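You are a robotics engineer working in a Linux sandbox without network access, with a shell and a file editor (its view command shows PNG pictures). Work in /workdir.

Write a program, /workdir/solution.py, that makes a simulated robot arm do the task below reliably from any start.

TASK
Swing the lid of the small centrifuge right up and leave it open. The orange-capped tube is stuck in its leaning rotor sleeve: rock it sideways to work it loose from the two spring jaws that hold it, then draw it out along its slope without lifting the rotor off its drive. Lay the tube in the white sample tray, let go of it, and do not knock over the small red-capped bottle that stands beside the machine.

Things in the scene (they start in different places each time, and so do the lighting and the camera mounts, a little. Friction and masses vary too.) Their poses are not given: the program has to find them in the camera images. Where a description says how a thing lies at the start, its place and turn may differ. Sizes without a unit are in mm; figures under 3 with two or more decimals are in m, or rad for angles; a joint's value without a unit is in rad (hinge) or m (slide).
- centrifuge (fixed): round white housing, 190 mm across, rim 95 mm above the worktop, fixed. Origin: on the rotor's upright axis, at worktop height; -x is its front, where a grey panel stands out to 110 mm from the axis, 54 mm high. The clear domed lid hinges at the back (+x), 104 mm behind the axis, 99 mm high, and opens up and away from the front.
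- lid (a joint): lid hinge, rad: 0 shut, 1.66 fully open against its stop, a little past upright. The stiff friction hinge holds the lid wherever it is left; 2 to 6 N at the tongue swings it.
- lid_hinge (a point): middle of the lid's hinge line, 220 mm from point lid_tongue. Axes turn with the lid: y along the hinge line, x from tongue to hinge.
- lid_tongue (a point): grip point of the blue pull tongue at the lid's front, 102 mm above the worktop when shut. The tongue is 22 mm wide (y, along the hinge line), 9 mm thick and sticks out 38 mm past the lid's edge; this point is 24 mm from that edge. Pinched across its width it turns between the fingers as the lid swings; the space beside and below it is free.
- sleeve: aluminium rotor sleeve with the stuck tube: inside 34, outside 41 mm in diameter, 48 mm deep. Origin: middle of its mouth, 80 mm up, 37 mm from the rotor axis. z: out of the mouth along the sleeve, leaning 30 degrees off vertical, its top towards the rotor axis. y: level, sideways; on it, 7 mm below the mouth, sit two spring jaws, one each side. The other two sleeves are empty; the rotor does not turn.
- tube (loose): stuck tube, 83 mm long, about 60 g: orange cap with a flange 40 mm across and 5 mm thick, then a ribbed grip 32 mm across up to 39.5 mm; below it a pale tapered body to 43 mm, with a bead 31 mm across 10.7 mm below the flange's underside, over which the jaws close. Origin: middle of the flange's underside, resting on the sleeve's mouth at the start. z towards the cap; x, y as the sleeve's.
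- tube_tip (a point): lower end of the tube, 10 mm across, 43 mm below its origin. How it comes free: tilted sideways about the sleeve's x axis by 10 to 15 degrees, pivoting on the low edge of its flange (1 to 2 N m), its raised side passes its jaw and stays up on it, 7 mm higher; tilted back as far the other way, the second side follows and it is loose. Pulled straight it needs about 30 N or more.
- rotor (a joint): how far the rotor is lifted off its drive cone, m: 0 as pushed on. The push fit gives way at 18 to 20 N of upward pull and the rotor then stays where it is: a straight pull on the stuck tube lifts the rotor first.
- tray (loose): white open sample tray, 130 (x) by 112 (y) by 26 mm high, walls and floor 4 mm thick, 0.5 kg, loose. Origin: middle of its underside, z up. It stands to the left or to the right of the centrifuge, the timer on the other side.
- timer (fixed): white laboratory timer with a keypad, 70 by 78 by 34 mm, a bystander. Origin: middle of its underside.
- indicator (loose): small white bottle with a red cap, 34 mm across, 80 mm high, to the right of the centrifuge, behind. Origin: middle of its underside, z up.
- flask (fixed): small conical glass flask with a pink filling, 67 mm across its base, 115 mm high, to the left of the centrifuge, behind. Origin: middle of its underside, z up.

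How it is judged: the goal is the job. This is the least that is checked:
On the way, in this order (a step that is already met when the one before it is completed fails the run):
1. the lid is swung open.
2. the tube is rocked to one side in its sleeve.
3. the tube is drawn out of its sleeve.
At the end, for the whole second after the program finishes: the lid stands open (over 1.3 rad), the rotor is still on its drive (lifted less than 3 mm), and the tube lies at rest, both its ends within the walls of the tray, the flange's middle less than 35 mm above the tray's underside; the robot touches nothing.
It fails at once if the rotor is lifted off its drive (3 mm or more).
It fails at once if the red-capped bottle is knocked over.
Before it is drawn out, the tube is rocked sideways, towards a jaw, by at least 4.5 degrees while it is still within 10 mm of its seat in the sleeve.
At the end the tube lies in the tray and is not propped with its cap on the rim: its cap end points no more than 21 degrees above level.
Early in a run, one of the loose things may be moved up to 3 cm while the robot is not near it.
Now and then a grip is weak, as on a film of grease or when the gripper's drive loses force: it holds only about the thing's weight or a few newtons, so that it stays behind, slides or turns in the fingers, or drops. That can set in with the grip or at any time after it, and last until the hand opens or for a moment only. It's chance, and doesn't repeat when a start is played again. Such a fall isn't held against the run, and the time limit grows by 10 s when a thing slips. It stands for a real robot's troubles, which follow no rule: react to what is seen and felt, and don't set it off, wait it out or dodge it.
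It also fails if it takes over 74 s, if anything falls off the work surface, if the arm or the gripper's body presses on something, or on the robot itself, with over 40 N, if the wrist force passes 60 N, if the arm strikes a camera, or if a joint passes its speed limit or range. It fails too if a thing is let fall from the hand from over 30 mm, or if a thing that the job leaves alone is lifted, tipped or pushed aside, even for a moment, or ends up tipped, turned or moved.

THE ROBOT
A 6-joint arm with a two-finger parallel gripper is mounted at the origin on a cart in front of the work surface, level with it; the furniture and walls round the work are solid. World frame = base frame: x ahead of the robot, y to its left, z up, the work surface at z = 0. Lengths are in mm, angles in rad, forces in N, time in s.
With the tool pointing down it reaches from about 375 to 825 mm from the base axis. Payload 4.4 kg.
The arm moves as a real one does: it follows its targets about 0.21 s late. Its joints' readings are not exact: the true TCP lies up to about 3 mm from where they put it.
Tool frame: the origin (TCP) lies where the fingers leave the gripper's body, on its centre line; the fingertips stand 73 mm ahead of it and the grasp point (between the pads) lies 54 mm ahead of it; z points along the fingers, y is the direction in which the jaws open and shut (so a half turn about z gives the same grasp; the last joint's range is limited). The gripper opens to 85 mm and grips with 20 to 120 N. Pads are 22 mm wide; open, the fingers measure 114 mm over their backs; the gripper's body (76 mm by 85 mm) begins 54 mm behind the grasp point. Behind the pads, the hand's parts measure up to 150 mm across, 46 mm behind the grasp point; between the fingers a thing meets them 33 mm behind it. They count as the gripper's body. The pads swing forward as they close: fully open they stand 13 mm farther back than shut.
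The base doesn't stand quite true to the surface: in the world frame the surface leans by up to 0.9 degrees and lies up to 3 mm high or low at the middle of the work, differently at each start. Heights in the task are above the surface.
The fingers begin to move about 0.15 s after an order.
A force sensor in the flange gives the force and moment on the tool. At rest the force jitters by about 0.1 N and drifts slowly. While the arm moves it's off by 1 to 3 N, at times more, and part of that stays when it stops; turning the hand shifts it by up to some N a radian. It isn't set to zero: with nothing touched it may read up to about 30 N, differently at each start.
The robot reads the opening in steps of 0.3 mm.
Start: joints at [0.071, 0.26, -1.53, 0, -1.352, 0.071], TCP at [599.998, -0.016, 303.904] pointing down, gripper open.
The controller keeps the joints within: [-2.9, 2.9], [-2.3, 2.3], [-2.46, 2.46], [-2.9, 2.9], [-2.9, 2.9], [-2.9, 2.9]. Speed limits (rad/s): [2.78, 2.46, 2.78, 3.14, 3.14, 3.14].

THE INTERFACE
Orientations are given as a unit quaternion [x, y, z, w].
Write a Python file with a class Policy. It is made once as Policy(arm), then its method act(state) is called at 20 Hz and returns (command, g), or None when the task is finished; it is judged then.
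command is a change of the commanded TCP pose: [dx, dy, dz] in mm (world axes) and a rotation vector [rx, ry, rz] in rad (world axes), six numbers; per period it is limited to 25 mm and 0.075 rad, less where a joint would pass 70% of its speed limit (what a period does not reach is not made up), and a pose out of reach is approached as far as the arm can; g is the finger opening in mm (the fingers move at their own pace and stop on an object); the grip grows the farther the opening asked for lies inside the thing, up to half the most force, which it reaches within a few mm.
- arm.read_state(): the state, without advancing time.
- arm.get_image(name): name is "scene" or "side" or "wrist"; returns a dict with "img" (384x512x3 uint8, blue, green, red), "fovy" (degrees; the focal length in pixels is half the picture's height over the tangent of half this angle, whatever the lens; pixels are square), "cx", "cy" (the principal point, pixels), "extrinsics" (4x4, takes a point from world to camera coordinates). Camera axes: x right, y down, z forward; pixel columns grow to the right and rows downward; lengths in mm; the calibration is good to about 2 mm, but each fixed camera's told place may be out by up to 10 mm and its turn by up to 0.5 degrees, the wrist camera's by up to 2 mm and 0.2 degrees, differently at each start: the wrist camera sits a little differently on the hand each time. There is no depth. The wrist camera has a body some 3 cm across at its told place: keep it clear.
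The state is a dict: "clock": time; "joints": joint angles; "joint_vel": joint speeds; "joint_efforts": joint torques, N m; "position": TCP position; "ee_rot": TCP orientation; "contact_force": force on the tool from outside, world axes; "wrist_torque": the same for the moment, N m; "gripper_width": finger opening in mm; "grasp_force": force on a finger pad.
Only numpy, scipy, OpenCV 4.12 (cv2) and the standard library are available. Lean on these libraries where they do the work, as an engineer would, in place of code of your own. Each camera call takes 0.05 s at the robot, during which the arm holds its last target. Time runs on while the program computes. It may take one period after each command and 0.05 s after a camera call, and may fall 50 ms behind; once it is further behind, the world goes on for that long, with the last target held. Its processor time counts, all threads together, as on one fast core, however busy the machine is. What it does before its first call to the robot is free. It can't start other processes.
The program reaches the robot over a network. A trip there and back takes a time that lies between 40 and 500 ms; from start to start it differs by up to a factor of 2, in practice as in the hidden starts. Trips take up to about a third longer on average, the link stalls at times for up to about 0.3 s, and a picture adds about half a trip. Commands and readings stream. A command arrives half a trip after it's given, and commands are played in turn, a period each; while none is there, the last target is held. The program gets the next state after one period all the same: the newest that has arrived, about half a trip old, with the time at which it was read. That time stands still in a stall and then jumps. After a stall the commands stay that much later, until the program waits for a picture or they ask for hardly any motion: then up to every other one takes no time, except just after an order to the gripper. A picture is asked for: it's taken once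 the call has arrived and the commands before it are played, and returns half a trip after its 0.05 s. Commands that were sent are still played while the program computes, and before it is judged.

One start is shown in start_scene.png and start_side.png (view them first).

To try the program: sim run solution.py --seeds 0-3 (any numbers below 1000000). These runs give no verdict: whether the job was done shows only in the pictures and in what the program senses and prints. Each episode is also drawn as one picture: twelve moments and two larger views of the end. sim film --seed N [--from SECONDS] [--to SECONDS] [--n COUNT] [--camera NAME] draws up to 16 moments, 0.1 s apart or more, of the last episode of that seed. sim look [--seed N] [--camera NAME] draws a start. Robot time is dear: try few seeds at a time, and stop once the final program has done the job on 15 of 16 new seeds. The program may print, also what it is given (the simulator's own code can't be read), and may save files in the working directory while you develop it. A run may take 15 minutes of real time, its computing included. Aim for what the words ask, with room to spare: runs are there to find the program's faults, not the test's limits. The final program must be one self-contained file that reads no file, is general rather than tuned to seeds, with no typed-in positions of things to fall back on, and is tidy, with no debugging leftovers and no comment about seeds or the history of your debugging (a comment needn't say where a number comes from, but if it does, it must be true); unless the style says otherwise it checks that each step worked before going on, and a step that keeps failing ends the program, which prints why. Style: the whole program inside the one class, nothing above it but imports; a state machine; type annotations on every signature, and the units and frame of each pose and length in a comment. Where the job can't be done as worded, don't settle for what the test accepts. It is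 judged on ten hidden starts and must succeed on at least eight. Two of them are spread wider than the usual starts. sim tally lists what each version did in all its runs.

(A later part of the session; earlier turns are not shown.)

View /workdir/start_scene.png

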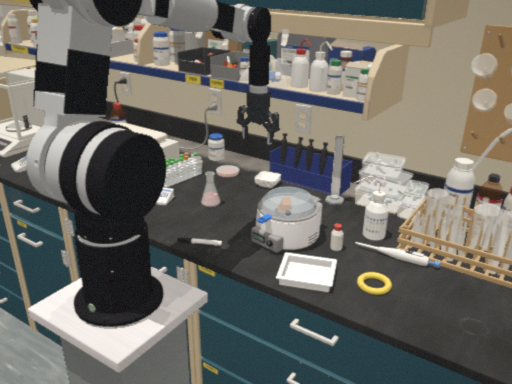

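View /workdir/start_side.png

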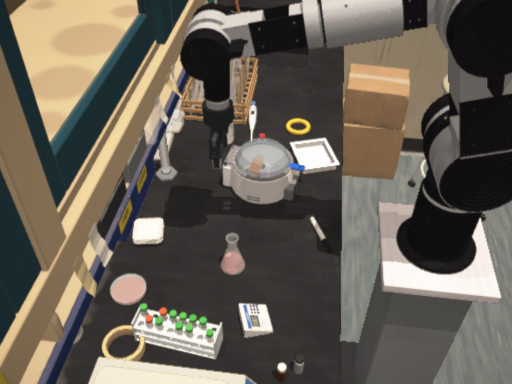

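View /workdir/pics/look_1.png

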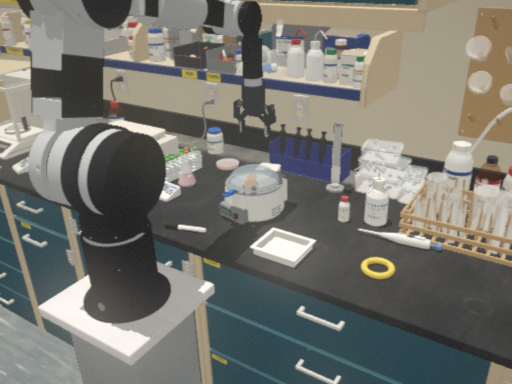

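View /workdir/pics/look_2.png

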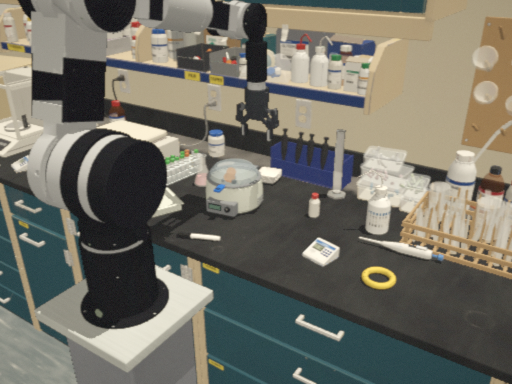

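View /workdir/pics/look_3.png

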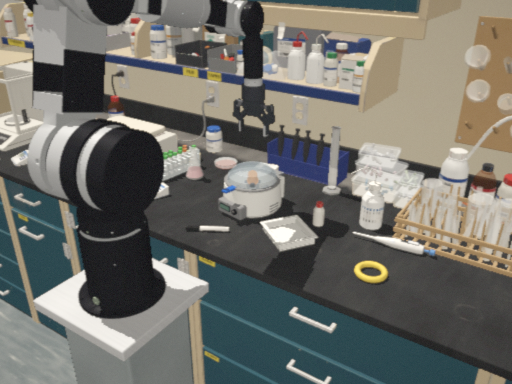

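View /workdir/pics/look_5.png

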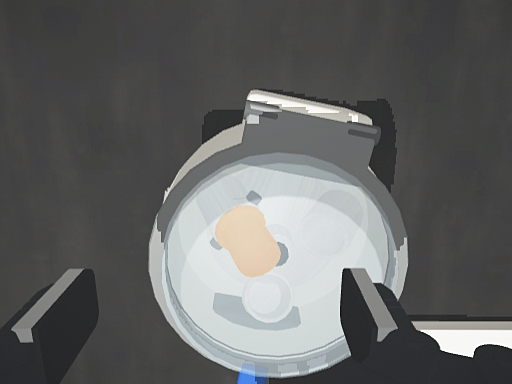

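```bash
mkdir -p /workdir/dev /workdir/data; cd /workdir; cat > dev/probe1.py <<'E'
import numpy as np, cv2, pickle, time
np.set_printoptions(precision=3,suppress=True,linewidth=160)
class Policy:
    def __init__(s, arm):
        s.arm=arm; s.g=s.run(); s.log=[]; s.id=int(time.time()*1000)%10**8; s.ims=[]
    def snap(s,names):
        for n in names:
            d=s.arm.get_image(n); st=s.arm.read_state(); s.ims.append((n,d,st))
            print(n,{k:v for k,v in d.items() if k!='img'},st['clock'])
    def run(s):
        print(s.st)
        s.snap(['scene','side','wrist'])
        for i in range(20): yield [-6,0,3,0,0,0],85
        for i in range(15): yield [0]*6,85
        s.snap(['scene','side','wrist'])
        for i in range(15): yield [0,0,0,0.02,0.02,0.02],0
        for i in range(15): yield [0]*6,0
        s.snap(['wrist'])
        pickle.dump((s.ims,s.log),open(f'data/p1_{s.id}.pkl','wb'))
    def act(s,st):
        s.st=st; s.log.append(st)
        return next(s.g,None)
E
sim run dev/probe1.py --seeds 0; ls data pics
```

```text
seed 0: ran (5.95 s)
  peaks (forces smoothed over 0.04 s; joint_speed as a share of its limit): {'wrist_N': 0.85, 'joint_speed': 0.18}
  printed:
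    {'clock': 0.0, 'joints': array([ 0.071,  0.26 , -1.53 ,  0.   , -1.352,  0.071]), 'joint_vel': array([ 0.   , -0.   , -0.001, -0.   ,  0.   ,  0.   ]), 'joint_efforts': array([ -0.464, -56.408,  36.028,  -1.335,   0.004,   0.003]), 'position': array([599.771,  -0.019, 303.351]), 'ee_rot': array([ 1.   ,  0.   , -0.001, -0.   ]), 'contact_force': array([  4.022,   7.304, -12.208]), 'wrist_torque': array([ 0.135, -0.105, -0.018]), 'grasp_force': 0.0, 'gripper_width': 85.44900000000001}
    scene {'fovy': 42.55612466854318, 'cx': 259.855960222744, 'cy': 194.60881424886486, 'extrinsics': array([[   0.535,   -0.844,   -0.04 , -336.14 ],
           [  -0.391,   -0.206,   -0.897,  261.118],
           [   0.749,    0.496,   -0.441, 1255.126],
           [   0.   ,    0.   ,    0.   ,    1.   ]])} 0.15
    side {'fovy': 40.15541087182193, 'cx': 257.5788076199466, 'cy': 191.23783409053254, 'extrinsics': array([[  -0.994,   -0.107,   -0.008,  497.884],
           [  -0.065,    0.66 ,   -0.748,  146.812],
           [   0.085,   -0.743,   -0.663, 1458.477],
           [   0.   ,    0.   ,    0.   ,    1.   ]])} 0.3833
    wrist {'fovy': 49.93737559846643, 'cx': 257.4231114349348, 'cy': 195.09337728459536, 'extrinsics': array([[ -0.   ,  -1.   ,  -0.001, -13.873],
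           [ -0.958,   0.   ,   0.286, 537.91 ],
           [ -0.286,   0.001,  -0.958, 550.174],
           [  0.   ,   0.   ,   0.   ,   1.   ]])} 0.5583
    scene {'fovy': 42.55612466854318, 'cx': 259.855960222744, 'cy': 194.60881424886486, 'extrinsics': array([[   0.535,   -0.844,   -0.04 , -336.14 ],
           [  -0.391,   -0.206,   -0.897,  261.118],
           [   0.749,    0.496,   -0.441, 1255.126],
           [   0.   ,    0.   ,    0.   ,    1.   ]])} 2.525
    side {'fovy': 40.15541087182193, 'cx': 257.5788076199466, 'cy': 191.23783409053254, 'extrinsics': array([[  -0.994,   -0.107,   -0.008,  497.884],
           [  -0.065,    0.66 ,   -0.748,  146.812],
           [   0.085,   -0.743,   -0.663, 1458.477],
           [   0.   ,    0.   ,    0.   ,    1.   ]])} 2.7083
    wrist {'fovy': 49.93737559846643, 'cx': 257.4231114349348, 'cy': 195.09337728459536, 'extrinsics': array([[ -0.   ,  -1.   ,  -0.001, -13.907],
           [ -0.958,   0.   ,   0.287, 405.585],
           [ -0.287,   0.001,  -0.958, 573.343],
           [  0.   ,   0.   ,   0.   ,   1.   ]])} 2.9083
    wrist {'fovy': 49.93737559846643, 'cx': 257.4231114349348, 'cy': 195.09337728459536, 'extrinsics': array([[  0.242,  -0.912,  -0.331,  -9.87 ],
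           [ -0.779,  -0.386,   0.494, 244.507],
           [ -0.578,   0.139,  -0.804, 657.475],
           [  0.   ,   0.   ,   0.   ,   1.   ]])} 4.6083
seed 0 drawn, picture: /workdir/pics/film_1_0.png
1 run
data:
p1_15302711.pkl

pics:
film_1_0.png
look_1.png
look_2.png
look_3.png
look_4.png
look_5.png
```

```bash
cd /workdir; cat > dev/d1.py <<'E'
import pickle,glob,numpy as np,cv2
from scipy.spatial.transform import Rotation as R
np.set_printoptions(precision=3,suppress=True,linewidth=160)
ims,log=pickle.load(open(glob.glob('data/p1_*')[0],'rb'))
for n,d,st in ims:
    T=np.linalg.inv(d['extrinsics']); 
    if n=='wrist':
        H=np.eye(4);H[:3,:3]=R.from_quat(st['ee_rot']).as_matrix();H[:3,3]=st['position']
        print(np.linalg.inv(H)@T)
    else: print(n,T[:3,3])
for st in log[::2]: print(round(st['clock'],3),st['position'],st['joints'],st['contact_force'],st['wrist_torque'],round(st['gripper_width'],1),round(st['grasp_force'],1))
a=np.vstack([np.hstack([ims[3][1]['img'],ims[4][1]['img']]),np.hstack([ims[5][1]['img'],ims[6][1]['img']])])
cv2.imwrite('pics/a.png',cv2.resize(a,None,fx=1.5,fy=1.5,interpolation=cv2.INTER_CUBIC))
E
python3 dev/d1.py
```

View /workdir/pics/a.png

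View /workdir/pics/film_1_0.png

```text
scene [-657.437 -851.883  773.683]
side [ 381.101 1040.442 1081.13 ]
[[ -0.     -0.959  -0.285  72.958]
 [  1.     -0.     -0.001  14.544]
 [  0.001  -0.285   0.959 -70.076]
 [  0.      0.      0.      1.   ]]
scene [-657.437 -851.883  773.683]
side [ 381.101 1040.442 1081.13 ]
[[ -0.001  -0.959  -0.285  72.957]
 [  1.     -0.     -0.001  14.555]
 [  0.001  -0.285   0.959 -70.038]
 [  0.      0.      0.      1.   ]]
[[ -0.001  -0.958  -0.285  72.944]
 [  1.     -0.     -0.001  14.491]
 [  0.001  -0.285   0.958 -69.838]
 [  0.      0.      0.      1.   ]]
0.0 [599.771  -0.019 303.351] [ 0.071  0.26  -1.53   0.    -1.352  0.071] [  4.022   7.304 -12.208] [ 0.135 -0.105 -0.018] 85.4 0.0
0.658 [599.729  -0.007 303.313] [ 0.071  0.26  -1.531  0.    -1.352  0.071] [  3.839   7.287 -12.224] [ 0.128 -0.104 -0.019] 85.4 0.0
0.717 [599.758   0.019 303.321] [ 0.071  0.261 -1.53   0.    -1.352  0.071] [  4.018   7.395 -12.128] [ 0.133 -0.101 -0.017] 85.4 0.0
0.858 [598.285  -0.109 304.197] [ 0.071  0.256 -1.535  0.    -1.352  0.071] [  5.219   6.394 -12.3  ] [ 0.131 -0.164 -0.027] 84.9 0.0
0.967 [589.232  -0.737 307.109] [ 0.071  0.232 -1.557  0.    -1.355  0.071] [  3.78    6.984 -13.664] [ 0.143 -0.135 -0.023] 84.9 0.0
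1.067 [576.973  -1.484 313.628] [ 0.071  0.196 -1.585  0.    -1.363  0.073] [  3.984   8.146 -12.714] [ 0.113 -0.099 -0.022] 84.9 0.0
1.158 [566.179  -1.384 321.808] [ 0.073  0.16  -1.61   0.    -1.369  0.075] [  4.245   7.276 -12.379] [ 0.13  -0.087 -0.016] 84.9 0.0
1.267 [553.802  -1.178 330.578] [ 0.075  0.119 -1.637  0.    -1.378  0.077] [  4.002   7.698 -12.413] [ 0.131 -0.093 -0.027] 84.9 0.0
1.358 [543.011  -1.131 336.205] [ 0.077  0.088 -1.66   0.    -1.386  0.078] [  3.984   8.686 -13.2  ] [ 0.137 -0.092 -0.015] 84.9 0.0
1.467 [529.924  -1.142 341.939] [ 0.078  0.052 -1.687  0.    -1.396  0.08 ] [  4.256   7.524 -12.648] [ 0.138 -0.106 -0.014] 84.9 0.0
1.567 [517.856  -1.12  347.471] [ 0.08   0.018 -1.711  0.    -1.407  0.082] [  3.453   7.59  -12.738] [ 0.146 -0.09  -0.021] 84.9 0.0
1.667 [505.82   -1.097 353.403] [ 0.082 -0.017 -1.734  0.    -1.419  0.084] [  4.417   7.568 -12.7  ] [ 0.158 -0.082 -0.004] 84.9 0.0
1.767 [493.927  -1.051 359.408] [ 0.084 -0.051 -1.756  0.    -1.431  0.086] [  3.79    8.369 -13.453] [ 0.137 -0.082 -0.01 ] 84.9 0.0
1.858 [485.622  -0.929 364.424] [ 0.086 -0.078 -1.771  0.    -1.439  0.087] [  3.928   6.717 -12.572] [ 0.131 -0.066 -0.016] 84.9 0.0
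1.958 [481.757  -0.598 367.346] [ 0.087 -0.091 -1.777  0.    -1.444  0.088] [  4.201   7.446 -12.451] [ 0.15  -0.075 -0.023] 84.9 0.0
2.067 [481.016  -0.274 367.028] [ 0.088 -0.09  -1.778  0.    -1.446  0.089] [  4.252   7.319 -13.145] [ 0.126 -0.091 -0.013] 84.9 0.0
2.167 [480.807  -0.154 365.819] [ 0.089 -0.088 -1.778  0.    -1.447  0.089] [  3.869   7.773 -12.995] [ 0.145 -0.092 -0.021] 84.9 0.0
2.267 [480.718  -0.053 364.58 ] [ 0.089 -0.085 -1.778  0.    -1.448  0.089] [  3.4     7.533 -12.121] [ 0.143 -0.079 -0.001] 84.9 0.0
2.95 [479.883   0.008 363.013] [ 0.089 -0.084 -1.78   0.    -1.448  0.089] [  4.024   7.402 -12.682] [ 0.12  -0.106 -0.025] 84.9 0.0
3.05 [479.849   0.004 362.994] [ 0.089 -0.084 -1.78   0.    -1.448  0.089] [  4.339   7.26  -12.663] [ 0.133 -0.122 -0.022] 84.9 0.0
3.15 [477.849   0.311 362.671] [ 0.089 -0.084 -1.78   0.002 -1.455  0.079] [  4.484   6.951 -12.773] [ 0.104 -0.132 -0.026] 84.9 0.0
3.258 [474.034   2.614 361.735] [ 0.078 -0.072 -1.768  0.028 -1.48   0.037] [  3.896   8.07  -12.364] [ 0.135 -0.12  -0.034] 71.5 0.0
3.358 [474.253   2.473 362.703] [ 0.059 -0.046 -1.739  0.059 -1.514 -0.015] [  3.095   6.436 -12.476] [ 0.049 -0.152 -0.035] 57.3 0.0
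3.45 [475.282   2.055 362.703] [ 0.039 -0.013 -1.706  0.089 -1.551 -0.068] [  3.18    7.421 -11.195] [ 0.038 -0.2   -0.051] 43.4 0.0
3.558 [475.705   1.809 361.457] [ 0.017  0.029 -1.667  0.123 -1.598 -0.131] [  3.769   6.26  -12.24 ] [-0.015 -0.264 -0.073] 26.5 0.0
3.658 [475.658   1.815 360.753] [-0.001  0.068 -1.632  0.153 -1.644 -0.187] [  2.951   6.949 -12.309] [-0.041 -0.303 -0.086] 10.6 0.0
3.758 [475.628   1.868 360.827] [-0.018  0.107 -1.597  0.18  -1.691 -0.24 ] [  3.362   7.197 -11.044] [-0.077 -0.351 -0.102] 0.0 0.0
3.858 [475.983   1.874 361.031] [-0.032  0.145 -1.561  0.203 -1.737 -0.289] [  2.581   7.105 -10.992] [-0.111 -0.352 -0.106] 0.0 0.0
3.958 [477.833   1.382 359.566] [-0.041  0.177 -1.535  0.218 -1.767 -0.319] [  2.663   7.422 -11.158] [-0.139 -0.418 -0.117] 0.0 0.0
4.058 [478.603   1.223 358.764] [-0.046  0.192 -1.523  0.226 -1.78  -0.334] [  2.718   7.79  -10.988] [-0.134 -0.439 -0.128] 0.0 0.0
4.158 [478.505   0.979 360.525] [-0.048  0.193 -1.519  0.23  -1.787 -0.341] [  2.6     6.782 -11.265] [-0.135 -0.428 -0.133] 0.0 0.0
4.258 [478.761   0.733 361.805] [-0.05   0.193 -1.516  0.231 -1.789 -0.344] [  3.266   6.923 -11.223] [-0.163 -0.45  -0.138] 0.0 0.0
4.358 [479.202   0.463 362.724] [-0.051  0.193 -1.514  0.232 -1.79  -0.345] [  2.264   7.424 -12.106] [-0.172 -0.434 -0.121] 0.0 0.0
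```

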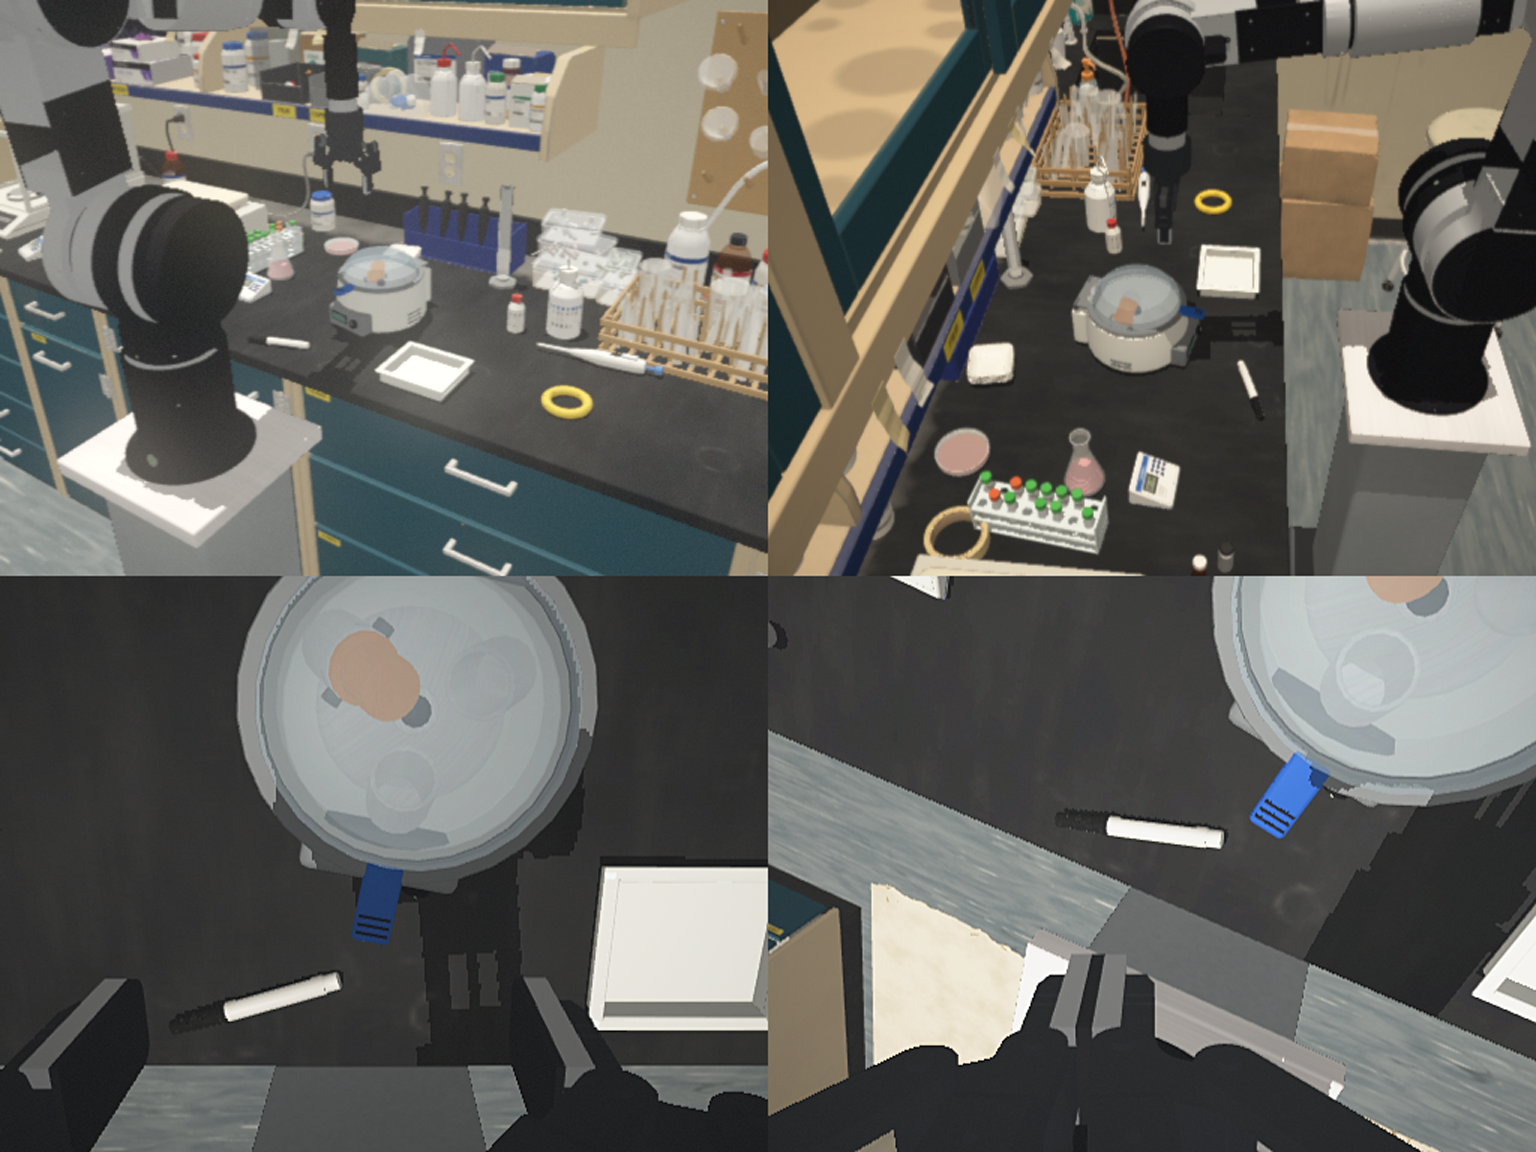

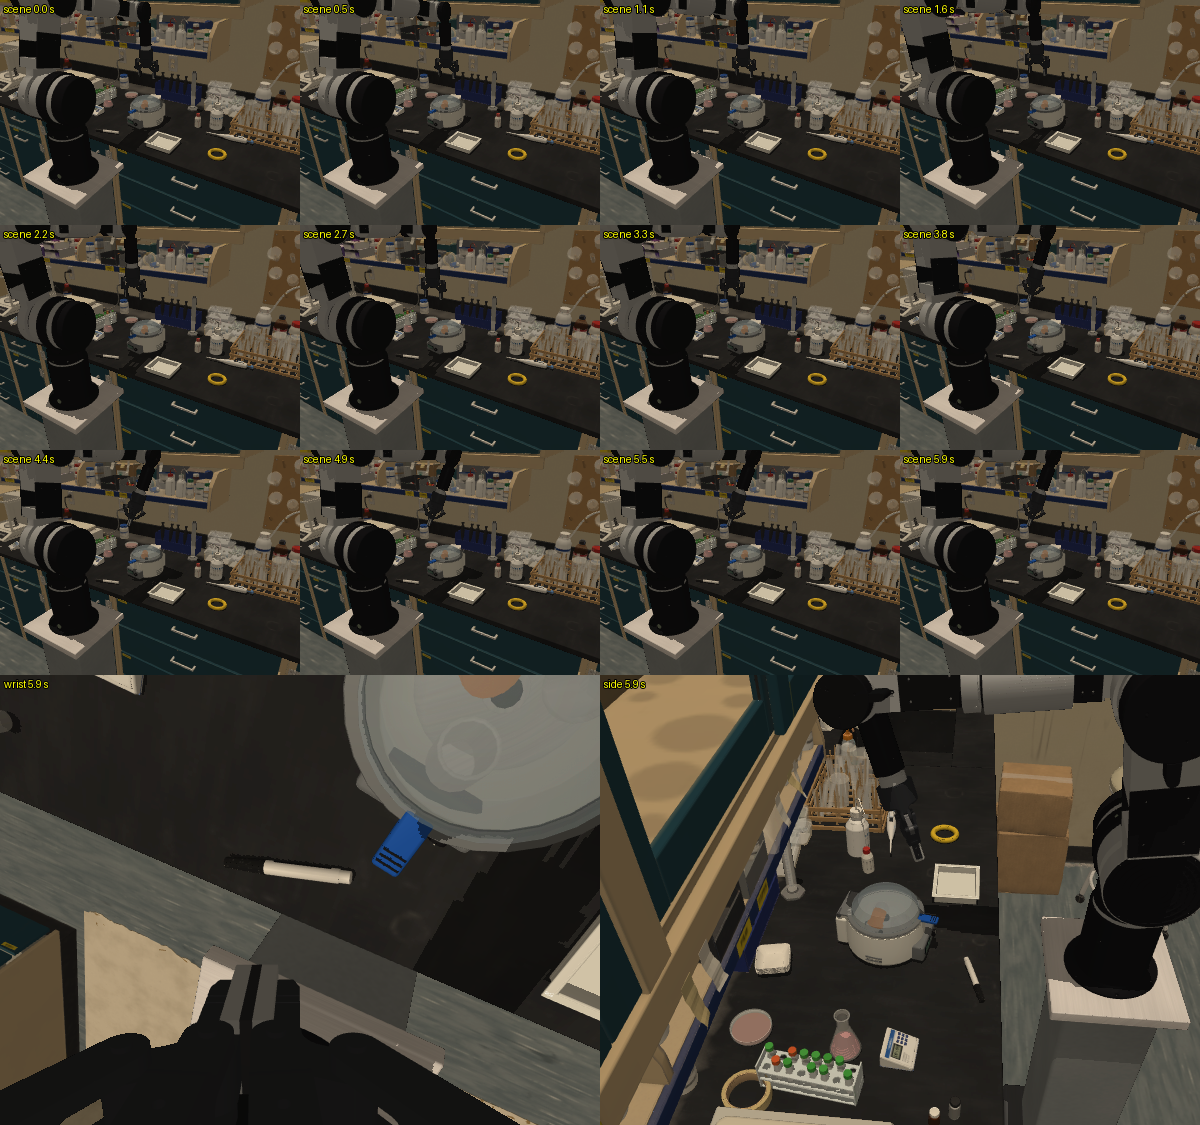

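```bash
cd /workdir; cat > dev/looks.py <<'E'
import subprocess,cv2,numpy as np,shutil
for cam in ['wrist','side']:
    L=[]
    for s in range(20):
        p=subprocess.run(['sim','look','--seed',str(s),'--camera',cam],capture_output=True,text=True).stdout.split()[-1]
        shutil.move(p,f'data/look_{cam}_{s}.png'); im=cv2.imread(f'data/look_{cam}_{s}.png')
        if cam=='side': im=im[70:370,60:420]
        im=cv2.resize(im,(400,300),interpolation=cv2.INTER_AREA); cv2.putText(im,str(s),(5,20),0,.7,(0,255,255),2); L.append(im)
    cv2.imwrite(f'pics/m_{cam}.png',np.vstack([np.hstack(L[i:i+5]) for i in range(0,20,5)]))
E
time python3 dev/looks.py
```

View /workdir/pics/m_wrist.png

View /workdir/pics/m_side.png

```text

real	3m11.425s
user	0m2.894s
sys	0m1.052s
```

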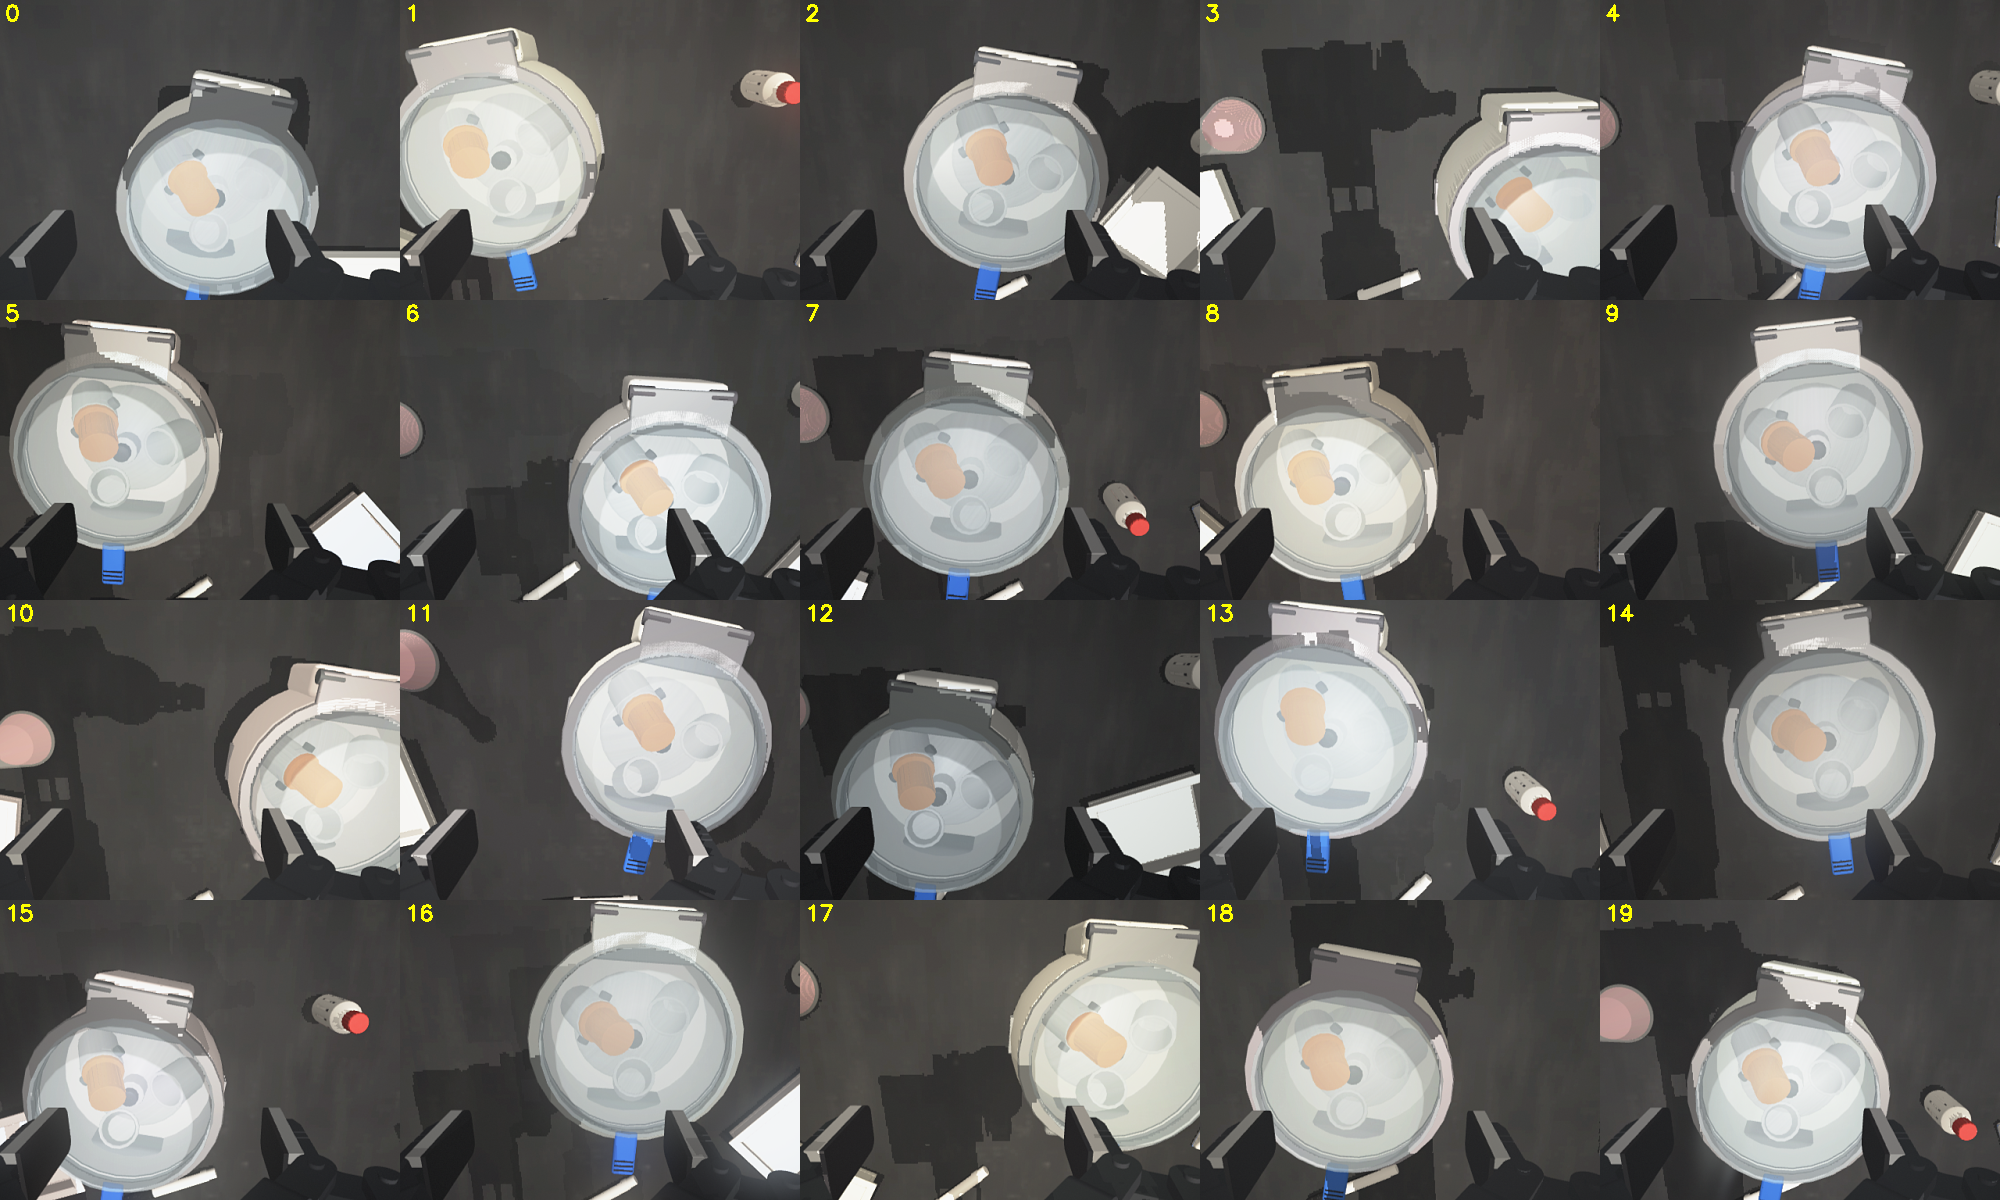

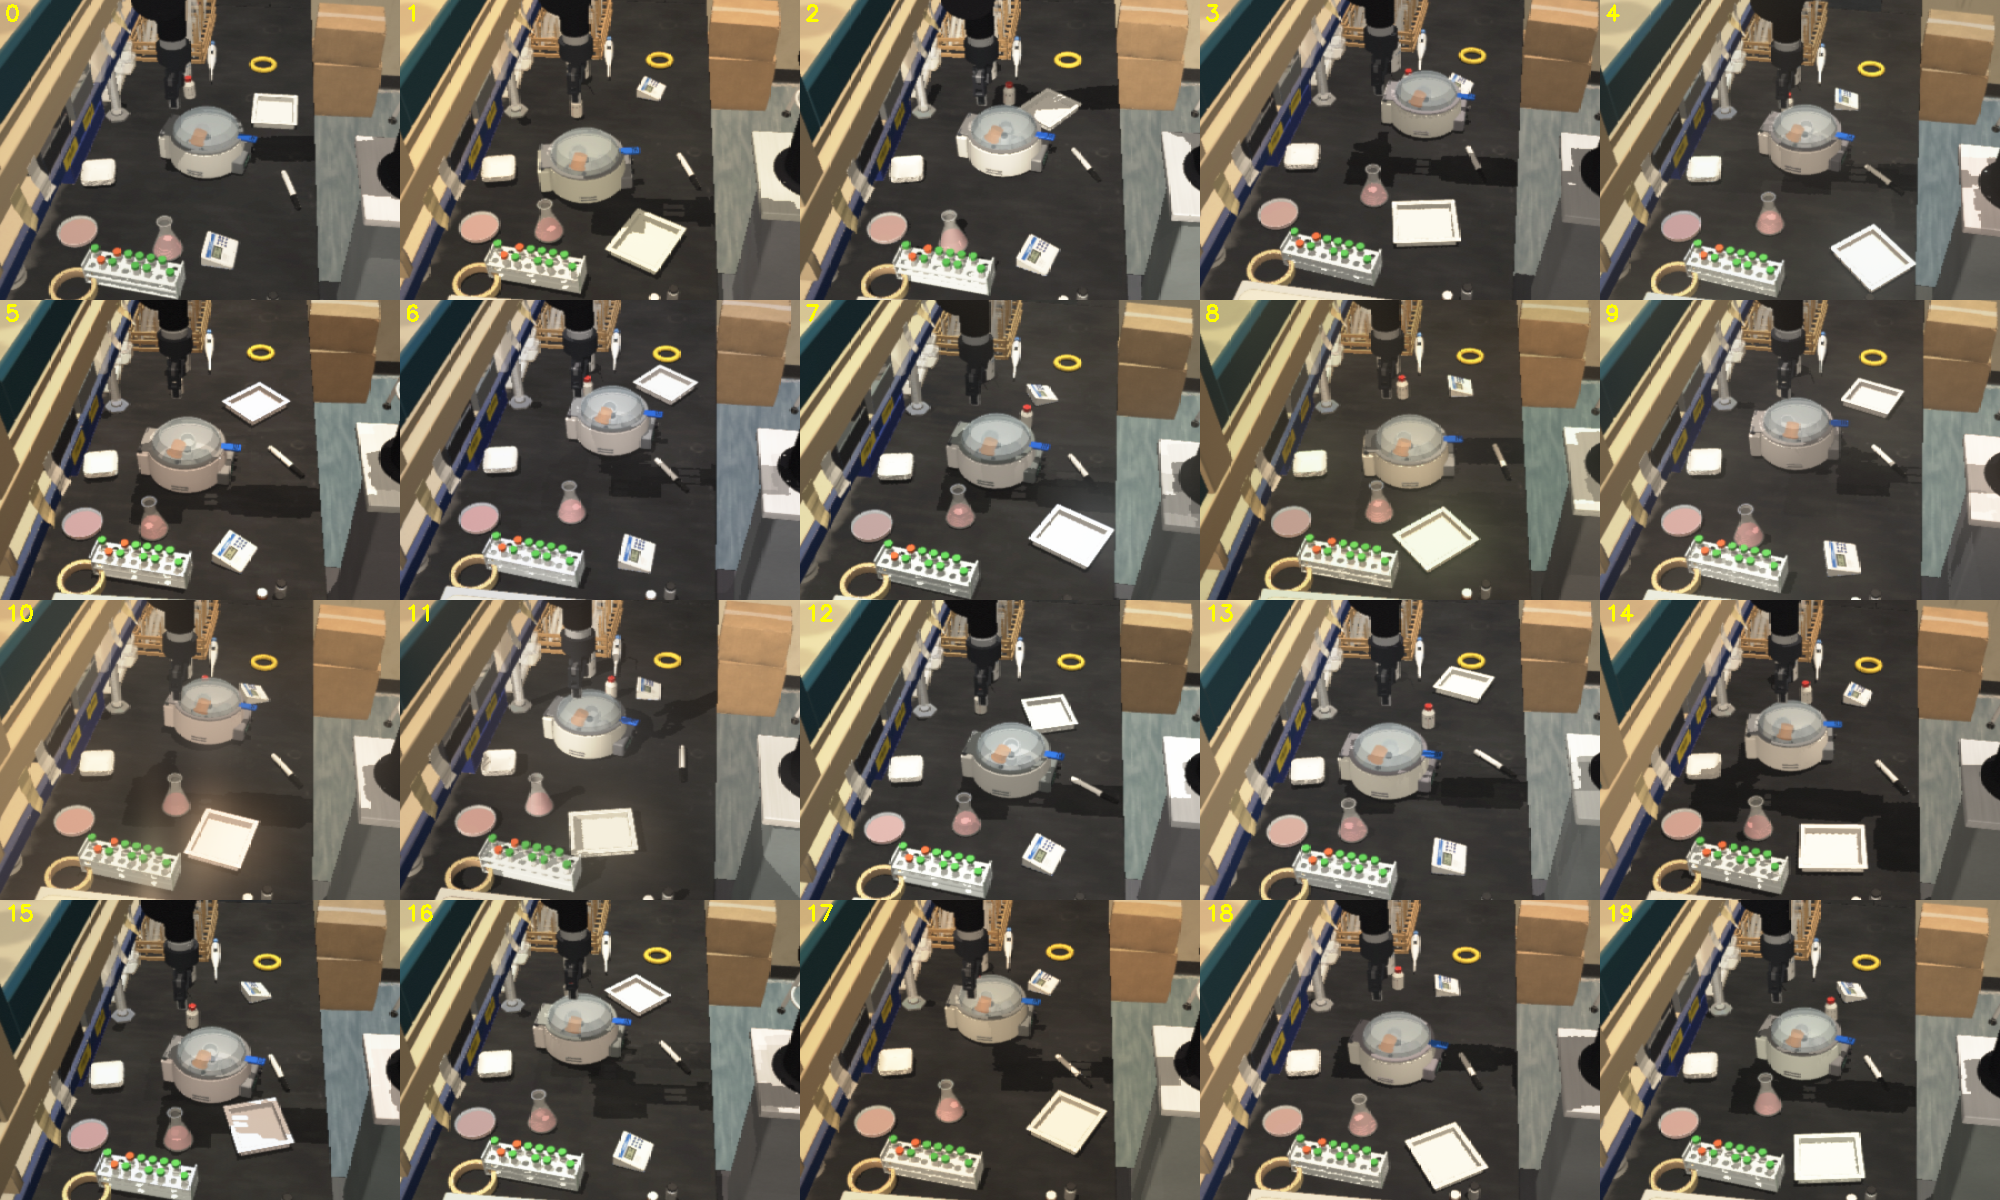

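```bash
cd /workdir; cat > dev/d2.py <<'E'
import pickle,glob,numpy as np,cv2
from scipy.spatial.transform import Rotation as R
from scipy.optimize import least_squares
np.set_printoptions(precision=3,suppress=True,linewidth=160)
ims,log=pickle.load(open(glob.glob('data/p1_*')[0],'rb'))
def fk(q,p):
    T=np.eye(4)
    def rot(a,t):
        M=np.eye(4);M[:3,:3]=R.from_euler(a,t).as_matrix();return M
    def tr(*v):
        M=np.eye(4);M[:3,3]=v;return M
    return rot('z',q[0])@tr(p[0],p[1],p[2])@rot('y',q[1])@tr(p[3],0,p[4])@rot('y',-q[2])@tr(p[5],0,p[6])@rot('z',s4*q[3])@rot('y',-q[4])@tr(0,p[8],p[7])@rot('z',s6*q[5]+np.pi)
for s4 in (1,-1):
  for s6 in (1,-1):
    e=[R.from_matrix(fk(st['joints'],np.zeros(9))[:3,:3].T@R.from_quat(st['ee_rot']).as_matrix()).as_rotvec() for st in log]
    print(s4,s6,np.mean(e,0),np.std(e,0))
    if np.std(e,0).max()<.01:
        r=least_squares(lambda p:np.concatenate([fk(st['joints'],p)[:3,3]-st['position'] for st in log]),np.zeros(9)); print(r.x,np.abs(r.fun).max())
a=[ims[5][1]['img'][170:270,200:300],ims[6][1]['img'][95:195,300:400],ims[5][1]['img'][15:115,200:300],ims[2][1]['img'][190:290,200:300]]
cv2.imwrite('pics/a.png',cv2.resize(np.hstack(a),None,fx=4,fy=4,interpolation=cv2.INTER_NEAREST))
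E
python3 dev/d2.py
```

View /workdir/pics/a.png

```text
1 1 [ 0. -0. -0.] [0. 0. 0.]
[  0.    21.1  345.08   0.   375.8   -0.   514.16 292.59 -63.8 ] 4.547473508864641e-13
1 -1 [-0.   -0.   -0.06] [0.    0.    0.331]
-1 1 [ 0.116  0.032 -0.019] [0.169 0.056 0.036]
-1 -1 [ 0.123  0.    -0.076] [0.182 0.    0.361]
```

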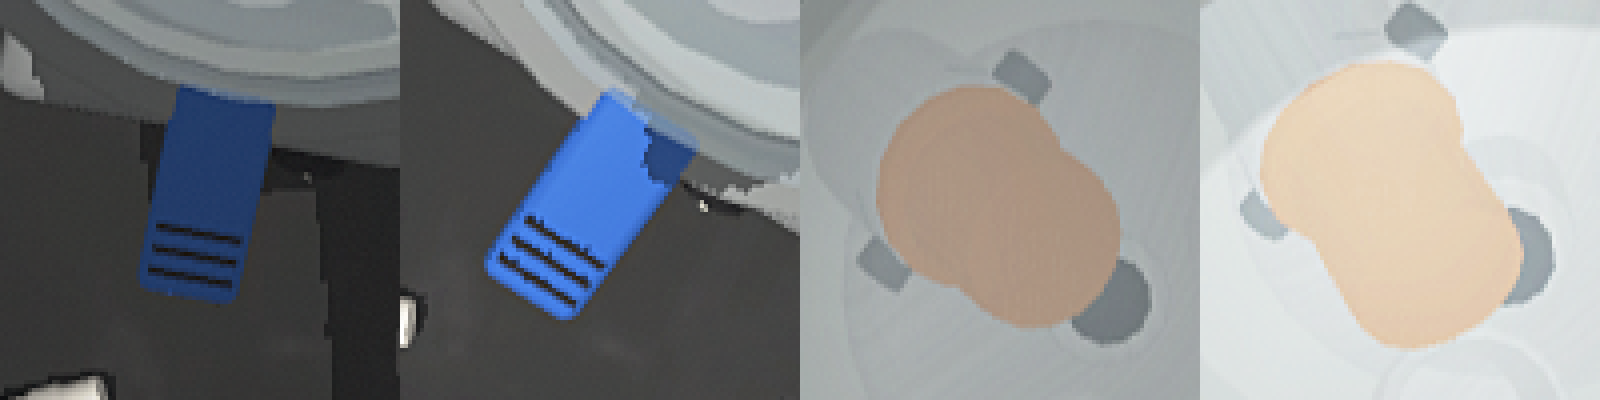

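```bash
cd /workdir; cat > dev/kin.py <<'E'
import numpy as np
from scipy.spatial.transform import Rotation as R
from scipy.optimize import least_squares
def rot(a,t):
    M=np.eye(4);M[:3,:3]=R.from_euler(a,t).as_matrix();return M
def tr(*v):
    M=np.eye(4);M[:3,3]=v;return M
def fk(q): return rot('z',q[0])@tr(0,21.1,345.08)@rot('y',q[1])@tr(0,0,375.8)@rot('y',-q[2])@tr(0,0,514.16)@rot('z',q[3])@rot('y',-q[4])@tr(0,-63.8,292.59)@rot('z',q[5]+np.pi)
Q0=np.array([0.071,0.26,-1.53,0,-1.352,0.071])
def hand(psi,tau): return R.from_euler('ZY',[psi,-tau],degrees=True)*R.from_quat([1,0,0,0])
def ik(g,r,q0=Q0):
    p=g-r.apply([0,0,54])
    def f(q):
        T=fk(q); return np.r_[T[:3,3]-p,300*(R.from_matrix(T[:3,:3])*r.inv()).as_rotvec()]
    s=least_squares(f,q0); return s.x,np.abs(s.fun).max()
if __name__=='__main__':
    np.set_printoptions(precision=2,suppress=True)
    for x in (370,410,460):
        for y in (-150,0,100): print('tongue',x,y,ik(np.array([x,y,102.]),hand(0,0)))
    for x in (480,520,580):
      for y in (-150,0,100):
        for a in (20,45,75):
            r=hand(a,30); o=[]
            for roll in (-15,0,15):
                for out in (0,70):
                    rr=r*R.from_euler('x',roll,degrees=True)
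                    g=np.array([x+37*np.cos(np.radians(a)),y+37*np.sin(np.radians(a)),80])-rr.apply([0,0,28+out]); o.append(ik(g,rr)[0])
            o=np.array(o); print('tube',x,y,a,'j3',o[:,2].min().round(2),'j5',o[:,4].max().round(2),'j2',o[:,1].min().round(2))
    for x in (400,520):
      for y in (120,250,380):
        for s in (1,-1):
          for a in (45,70,90): print('tray',x,s*y,a,ik(np.array([x,s*y,45.]),hand(-s*a,55),np.array([s*.8,.5,-1.9,-s*1.,-1.3,0])))
E
python3 dev/kin.py
cat > dev/d3.py <<'E'
import cv2,numpy as np
L=[];M=[]
for s in range(20):
    im=cv2.imread(f'data/look_wrist_{s}.png'); h=cv2.cvtColor(im,cv2.COLOR_BGR2HSV)
    m=cv2.inRange(h,(5,35,50),(22,255,255)); m=cv2.morphologyEx(m,cv2.MORPH_OPEN,np.ones((5,5)))
    n,l,st,c=cv2.connectedComponentsWithStats(m); k=1+st[1:,4].argmax()
    b=cv2.inRange(h,(100,120,40),(120,255,255))
    print(s,st[k,4],np.percentile(h[l==k],[5,50,95],axis=0).T.tolist(),np.percentile(h[b>0],[5,50,95],axis=0).T.tolist() if b.any() else '')
E
python3 dev/d3.py
```

```text
tongue 370 -150 (array([-0.28, -0.11, -2.23,  0.  , -1.02, -0.28]), np.float64(2.0463630789890885e-12))
tongue 370 0 (array([ 0.12, -0.2 , -2.31, -0.  , -1.03,  0.12]), np.float64(1.1368683772161603e-13))
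tongue 370 100 (array([ 0.38, -0.16, -2.27, -0.  , -1.02,  0.38]), np.float64(5.684341886080801e-13))
tongue 410 -150 (array([-0.25, -0.  , -2.13, -0.  , -1.01, -0.25]), np.float64(5.684341886080802e-14))
tongue 410 0 (array([ 0.1 , -0.08, -2.2 ,  0.  , -1.02,  0.1 ]), np.float64(2.2737367544323206e-13))
tongue 410 100 (array([ 0.34, -0.04, -2.17, -0.  , -1.01,  0.34]), np.float64(2.2737367544323206e-13))
tongue 460 -150 (array([-0.23,  0.12, -2.01, -0.  , -1.02, -0.23]), np.float64(1.1368683772161603e-13))
tongue 460 0 (array([ 0.09,  0.06, -2.07,  0.  , -1.01,  0.09]), np.float64(1.1368683772161603e-13))
tongue 460 100 (array([ 0.3 ,  0.08, -2.04,  0.  , -1.02,  0.3 ]), np.float64(5.684341886080802e-14))
tube 480 -150 20 j3 -2.5 j5 -0.33 j2 -0.48
tube 480 -150 45 j3 -2.33 j5 -0.63 j2 -0.32
tube 480 -150 75 j3 -2.08 j5 -0.99 j2 -0.02
tube 480 0 20 j3 -2.59 j5 -0.35 j2 -0.54
tube 480 0 45 j3 -2.51 j5 -0.42 j2 -0.54
tube 480 0 75 j3 -2.27 j5 -0.8 j2 -0.26
tube 480 100 20 j3 -2.53 j5 -0.42 j2 -0.44
tube 480 100 45 j3 -2.55 j5 -0.32 j2 -0.53
tube 480 100 75 j3 -2.35 j5 -0.65 j2 -0.35
tube 520 -150 20 j3 -2.4 j5 -0.31 j2 -0.33
tube 520 -150 45 j3 -2.24 j5 -0.61 j2 -0.21
tube 520 -150 75 j3 -1.99 j5 -0.97 j2 0.06
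tube 520 0 20 j3 -2.49 j5 -0.32 j2 -0.38
tube 520 0 45 j3 -2.41 j5 -0.4 j2 -0.38
tube 520 0 75 j3 -2.18 j5 -0.79 j2 -0.14
tube 520 100 20 j3 -2.44 j5 -0.41 j2 -0.3
tube 520 100 45 j3 -2.44 j5 -0.3 j2 -0.38
tube 520 100 75 j3 -2.25 j5 -0.65 j2 -0.22
tube 580 -150 20 j3 -2.26 j5 -0.31 j2 -0.15
tube 580 -150 45 j3 -2.11 j5 -0.58 j2 -0.05
tube 580 -150 75 j3 -1.84 j5 -0.96 j2 0.19
tube 580 0 20 j3 -2.34 j5 -0.31 j2 -0.18
tube 580 0 45 j3 -2.25 j5 -0.4 j2 -0.18
tube 580 0 75 j3 -2.03 j5 -0.78 j2 0.01
tube 580 100 20 j3 -2.3 j5 -0.4 j2 -0.11
tube 580 100 45 j3 -2.28 j5 -0.31 j2 -0.18
tube 580 100 75 j3 -2.09 j5 -0.66 j2 -0.04
tray 400 120 45 (array([ 1.04,  0.35, -2.4 , -1.1 , -1.1 ,  2.72]), np.float64(1.2676082405960187e-11))
tray 400 120 70 (array([ 0.96,  0.54, -2.07, -0.77, -1.31,  2.7 ]), np.float64(5.115907697472721e-13))
tray 400 120 90 (array([ 0.85,  0.68, -1.83, -0.58, -1.47,  2.74]), np.float64(3.5804692544161293e-13))
tray 400 -120 45 (array([-0.99,  0.35, -2.18,  1.05, -1.18, -2.49]), np.float64(4.035882739117369e-12))
tray 400 -120 70 (array([-0.86,  0.54, -1.9 ,  0.81, -1.39, -2.53]), np.float64(3.126388037344441e-13))
tray 400 -120 90 (array([-0.74,  0.68, -1.69,  0.65, -1.55, -2.6 ]), np.float64(2.8421709430404007e-13))
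tray 400 250 45 (array([ 1.19,  0.55, -2.08, -0.93, -1.22,  2.64]), np.float64(8.242295734817162e-13))
tray 400 250 70 (array([ 1.09,  0.73, -1.75, -0.65, -1.46,  2.67]), np.float64(1.8318679906315083e-13))
tray 400 250 90 (array([ 0.98,  0.86, -1.5 , -0.47, -1.64,  2.74]), np.float64(1.1368683772161603e-13))
tray 400 -250 45 (array([-1.12,  0.55, -1.88,  0.93, -1.31, -2.45]), np.float64(1.1368683772161603e-12))
tray 400 -250 70 (array([-1.  ,  0.73, -1.59,  0.71, -1.54, -2.52]), np.float64(2.2737367544323206e-13))
tray 400 -250 90 (array([-0.88,  0.86, -1.38,  0.56, -1.71, -2.61]), np.float64(8.526512829121202e-14))
tray 400 380 45 (array([ 1.28,  0.76, -1.72, -0.83, -1.36,  2.55]), np.float64(2.6645352591003757e-13))
tray 400 380 70 (array([ 1.18,  0.96, -1.34, -0.59, -1.64,  2.61]), np.float64(1.3322676295501878e-13))
tray 400 380 90 (array([ 1.08,  1.11, -1.07, -0.42, -1.84,  2.72]), np.float64(1.7053025658242404e-13))
tray 400 -380 45 (array([-1.21,  0.76, -1.53,  0.85, -1.45, -2.38]), np.float64(1.7053025658242404e-13))
tray 400 -380 70 (array([-1.09,  0.96, -1.2 ,  0.66, -1.71, -2.47]), np.float64(1.7053025658242404e-12))
tray 400 -380 90 (array([-0.98,  1.1 , -0.96,  0.5 , -1.91, -2.6 ]), np.float64(3.126388037344441e-13))
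tray 520 120 45 (array([ 0.78,  0.48, -2.21, -1.28, -1.03,  2.6 ]), np.float64(1.7053025658242404e-13))
tray 520 120 70 (array([ 0.77,  0.68, -1.85, -0.89, -1.29,  2.57]), np.float64(2.1649348980190555e-13))
tray 520 120 90 (array([ 0.7 ,  0.84, -1.56, -0.68, -1.51,  2.6 ]), np.float64(1.4210854715202004e-13))
tray 520 -120 45 (array([-0.78,  0.48, -1.98,  1.16, -1.11, -2.36]), np.float64(1.5347723092418164e-12))
tray 520 -120 70 (array([-0.71,  0.68, -1.65,  0.9 , -1.38, -2.38]), np.float64(2.3314683517128287e-13))
tray 520 -120 90 (array([-0.62,  0.84, -1.4 ,  0.73, -1.59, -2.45]), np.float64(1.4988010832439613e-13))
tray 520 250 45 (array([ 0.97,  0.65, -1.92, -1.07, -1.16,  2.52]), np.float64(1.7053025658242404e-12))
tray 520 250 70 (array([ 0.92,  0.86, -1.53, -0.77, -1.45,  2.53]), np.float64(3.126388037344441e-13))
tray 520 250 90 (array([ 0.84,  1.03, -1.22, -0.58, -1.69,  2.59]), np.float64(1.4210854715202004e-13))
tray 520 -250 45 (array([-0.93,  0.65, -1.71,  1.03, -1.25, -2.31]), np.float64(2.8421709430404007e-13))
tray 520 -250 70 (array([-0.85,  0.86, -1.36,  0.8 , -1.54, -2.37]), np.float64(2.6645352591003757e-13))
tray 520 -250 90 (array([-0.76,  1.03, -1.08,  0.65, -1.76, -2.45]), np.float64(1.1657341758564144e-13))
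tray 520 380 45 (array([ 1.09,  0.85, -1.57, -0.94, -1.3 ,  2.42]), np.float64(2.498001805406602e-13))
tray 520 380 70 (array([ 1.03,  1.1 , -1.11, -0.69, -1.64,  2.46]), np.float64(1.7053025658242404e-12))
tray 520 380 90 (array([ 0.95,  1.33, -0.69, -0.54, -1.93,  2.54]), np.float64(1.8758328224066645e-12))
tray 520 -380 45 (array([-1.04,  0.85, -1.37,  0.94, -1.39, -2.24]), np.float64(2.8421709430404007e-13))
tray 520 -380 70 (array([-0.96,  1.1 , -0.95,  0.75, -1.73, -2.31]), np.float64(5.828670879282072e-14))
tray 520 -380 90 (array([-0.87,  1.33, -0.56,  0.62, -2.01, -2.4 ]), np.float64(1.1657341758564144e-13))
0 3132 [[15.0, 17.0, 18.0], [47.0, 51.0, 57.0], [227.0, 230.0, 234.0]] [[108.0, 109.0, 110.0], [150.4, 174.0, 182.0], [131.8, 232.0, 236.0]]
1 3203 [[16.0, 17.0, 18.0], [57.0, 63.0, 68.0], [229.0, 236.0, 239.0]] [[106.0, 106.0, 110.0], [148.0, 164.0, 175.0], [148.0, 243.0, 254.0]]
2 3227 [[12.0, 14.0, 16.0], [53.0, 62.0, 68.0], [207.0, 218.0, 228.0]] [[110.0, 110.0, 111.0], [145.0, 178.0, 183.0], [128.0, 218.0, 231.0]]
3 1535 [[16.0, 17.0, 18.0], [36.0, 44.0, 53.0], [231.0, 235.0, 240.0]] 
4 3206 [[11.0, 13.0, 15.0], [41.0, 47.0, 54.0], [216.0, 224.0, 229.0]] [[108.0, 108.0, 110.0], [141.0, 168.0, 176.0], [127.75, 234.0, 239.25]]
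5 3337 [[13.0, 14.0, 15.0], [45.0, 62.0, 70.0], [201.0, 216.0, 221.0]] [[108.0, 108.0, 110.0], [146.0, 174.0, 182.0], [117.0, 232.0, 244.0]]
6 3173 [[14.0, 17.0, 18.0], [46.0, 51.0, 75.0], [217.0, 235.0, 241.0]] [[109.0, 110.0, 110.0], [128.5, 179.0, 190.0], [107.0, 225.0, 242.0]]
7 3169 [[12.0, 13.0, 15.0], [45.0, 51.0, 55.0], [199.0, 206.0, 214.0]] [[110.0, 110.0, 110.0], [151.0, 180.0, 184.0], [105.05000000000001, 217.0, 224.0]]
8 3100 [[16.0, 18.0, 19.0], [45.0, 58.0, 67.0], [227.0, 235.0, 238.0]] [[108.0, 108.0, 109.0], [165.0, 170.0, 177.0], [107.85, 228.0, 231.0]]
9 3123 [[12.0, 13.0, 14.0], [46.0, 58.0, 66.0], [196.0, 212.0, 219.0]] [[110.0, 110.0, 111.0], [133.9, 151.0, 170.0], [113.0, 141.0, 196.0999999999999]]
10 5354 [[12.0, 14.0, 15.0], [35.0, 37.0, 39.0], [181.0, 197.0, 205.0]] 
11 3384 [[13.0, 14.0, 16.0], [52.0, 59.0, 65.0], [219.0, 226.0, 234.0]] [[107.0, 110.0, 111.0], [148.3, 174.0, 180.0], [135.0, 184.0, 253.0]]
12 3210 [[12.0, 13.0, 14.0], [45.0, 63.0, 71.0], [158.0, 169.0, 181.0]] [[109.0, 110.0, 110.0], [132.0, 183.0, 192.0], [98.25, 183.0, 185.0]]
13 3447 [[14.0, 16.0, 17.0], [40.0, 48.0, 54.0], [223.0, 227.0, 233.0]] [[107.0, 109.0, 110.0], [141.0, 164.0, 174.0], [104.0, 172.0, 245.0]]
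14 3271 [[13.0, 14.0, 14.0], [54.0, 60.0, 65.0], [189.0, 199.0, 213.0]] [[108.0, 109.0, 110.0], [142.0, 154.0, 169.0], [161.45, 226.0, 235.0]]
15 2994 [[13.0, 15.0, 16.0], [40.0, 50.0, 57.0], [217.0, 225.0, 232.0]] [[109.0, 109.0, 111.0], [143.0, 166.0, 171.0], [198.7, 237.0, 238.0]]
16 3349 [[12.0, 14.0, 15.0], [42.0, 48.0, 52.0], [198.0, 208.0, 214.0]] [[109.0, 109.0, 111.0], [142.0, 166.0, 171.0], [149.55, 235.0, 244.0]]
17 3574 [[14.0, 18.0, 19.0], [53.0, 61.0, 80.0], [218.0, 234.0, 239.0]] 
18 3347 [[13.0, 15.0, 16.0], [56.0, 63.0, 70.0], [217.0, 223.0, 228.0]] [[108.0, 109.0, 110.0], [140.5, 165.0, 177.0], [86.5, 127.0, 229.0]]
19 3120 [[14.0, 16.0, 18.0], [41.0, 47.0, 56.0], [220.0, 227.0, 234.0]] [[109.0, 109.0, 110.0], [157.2, 174.0, 183.94999999999993], [186.15, 229.0, 231.0]]
```

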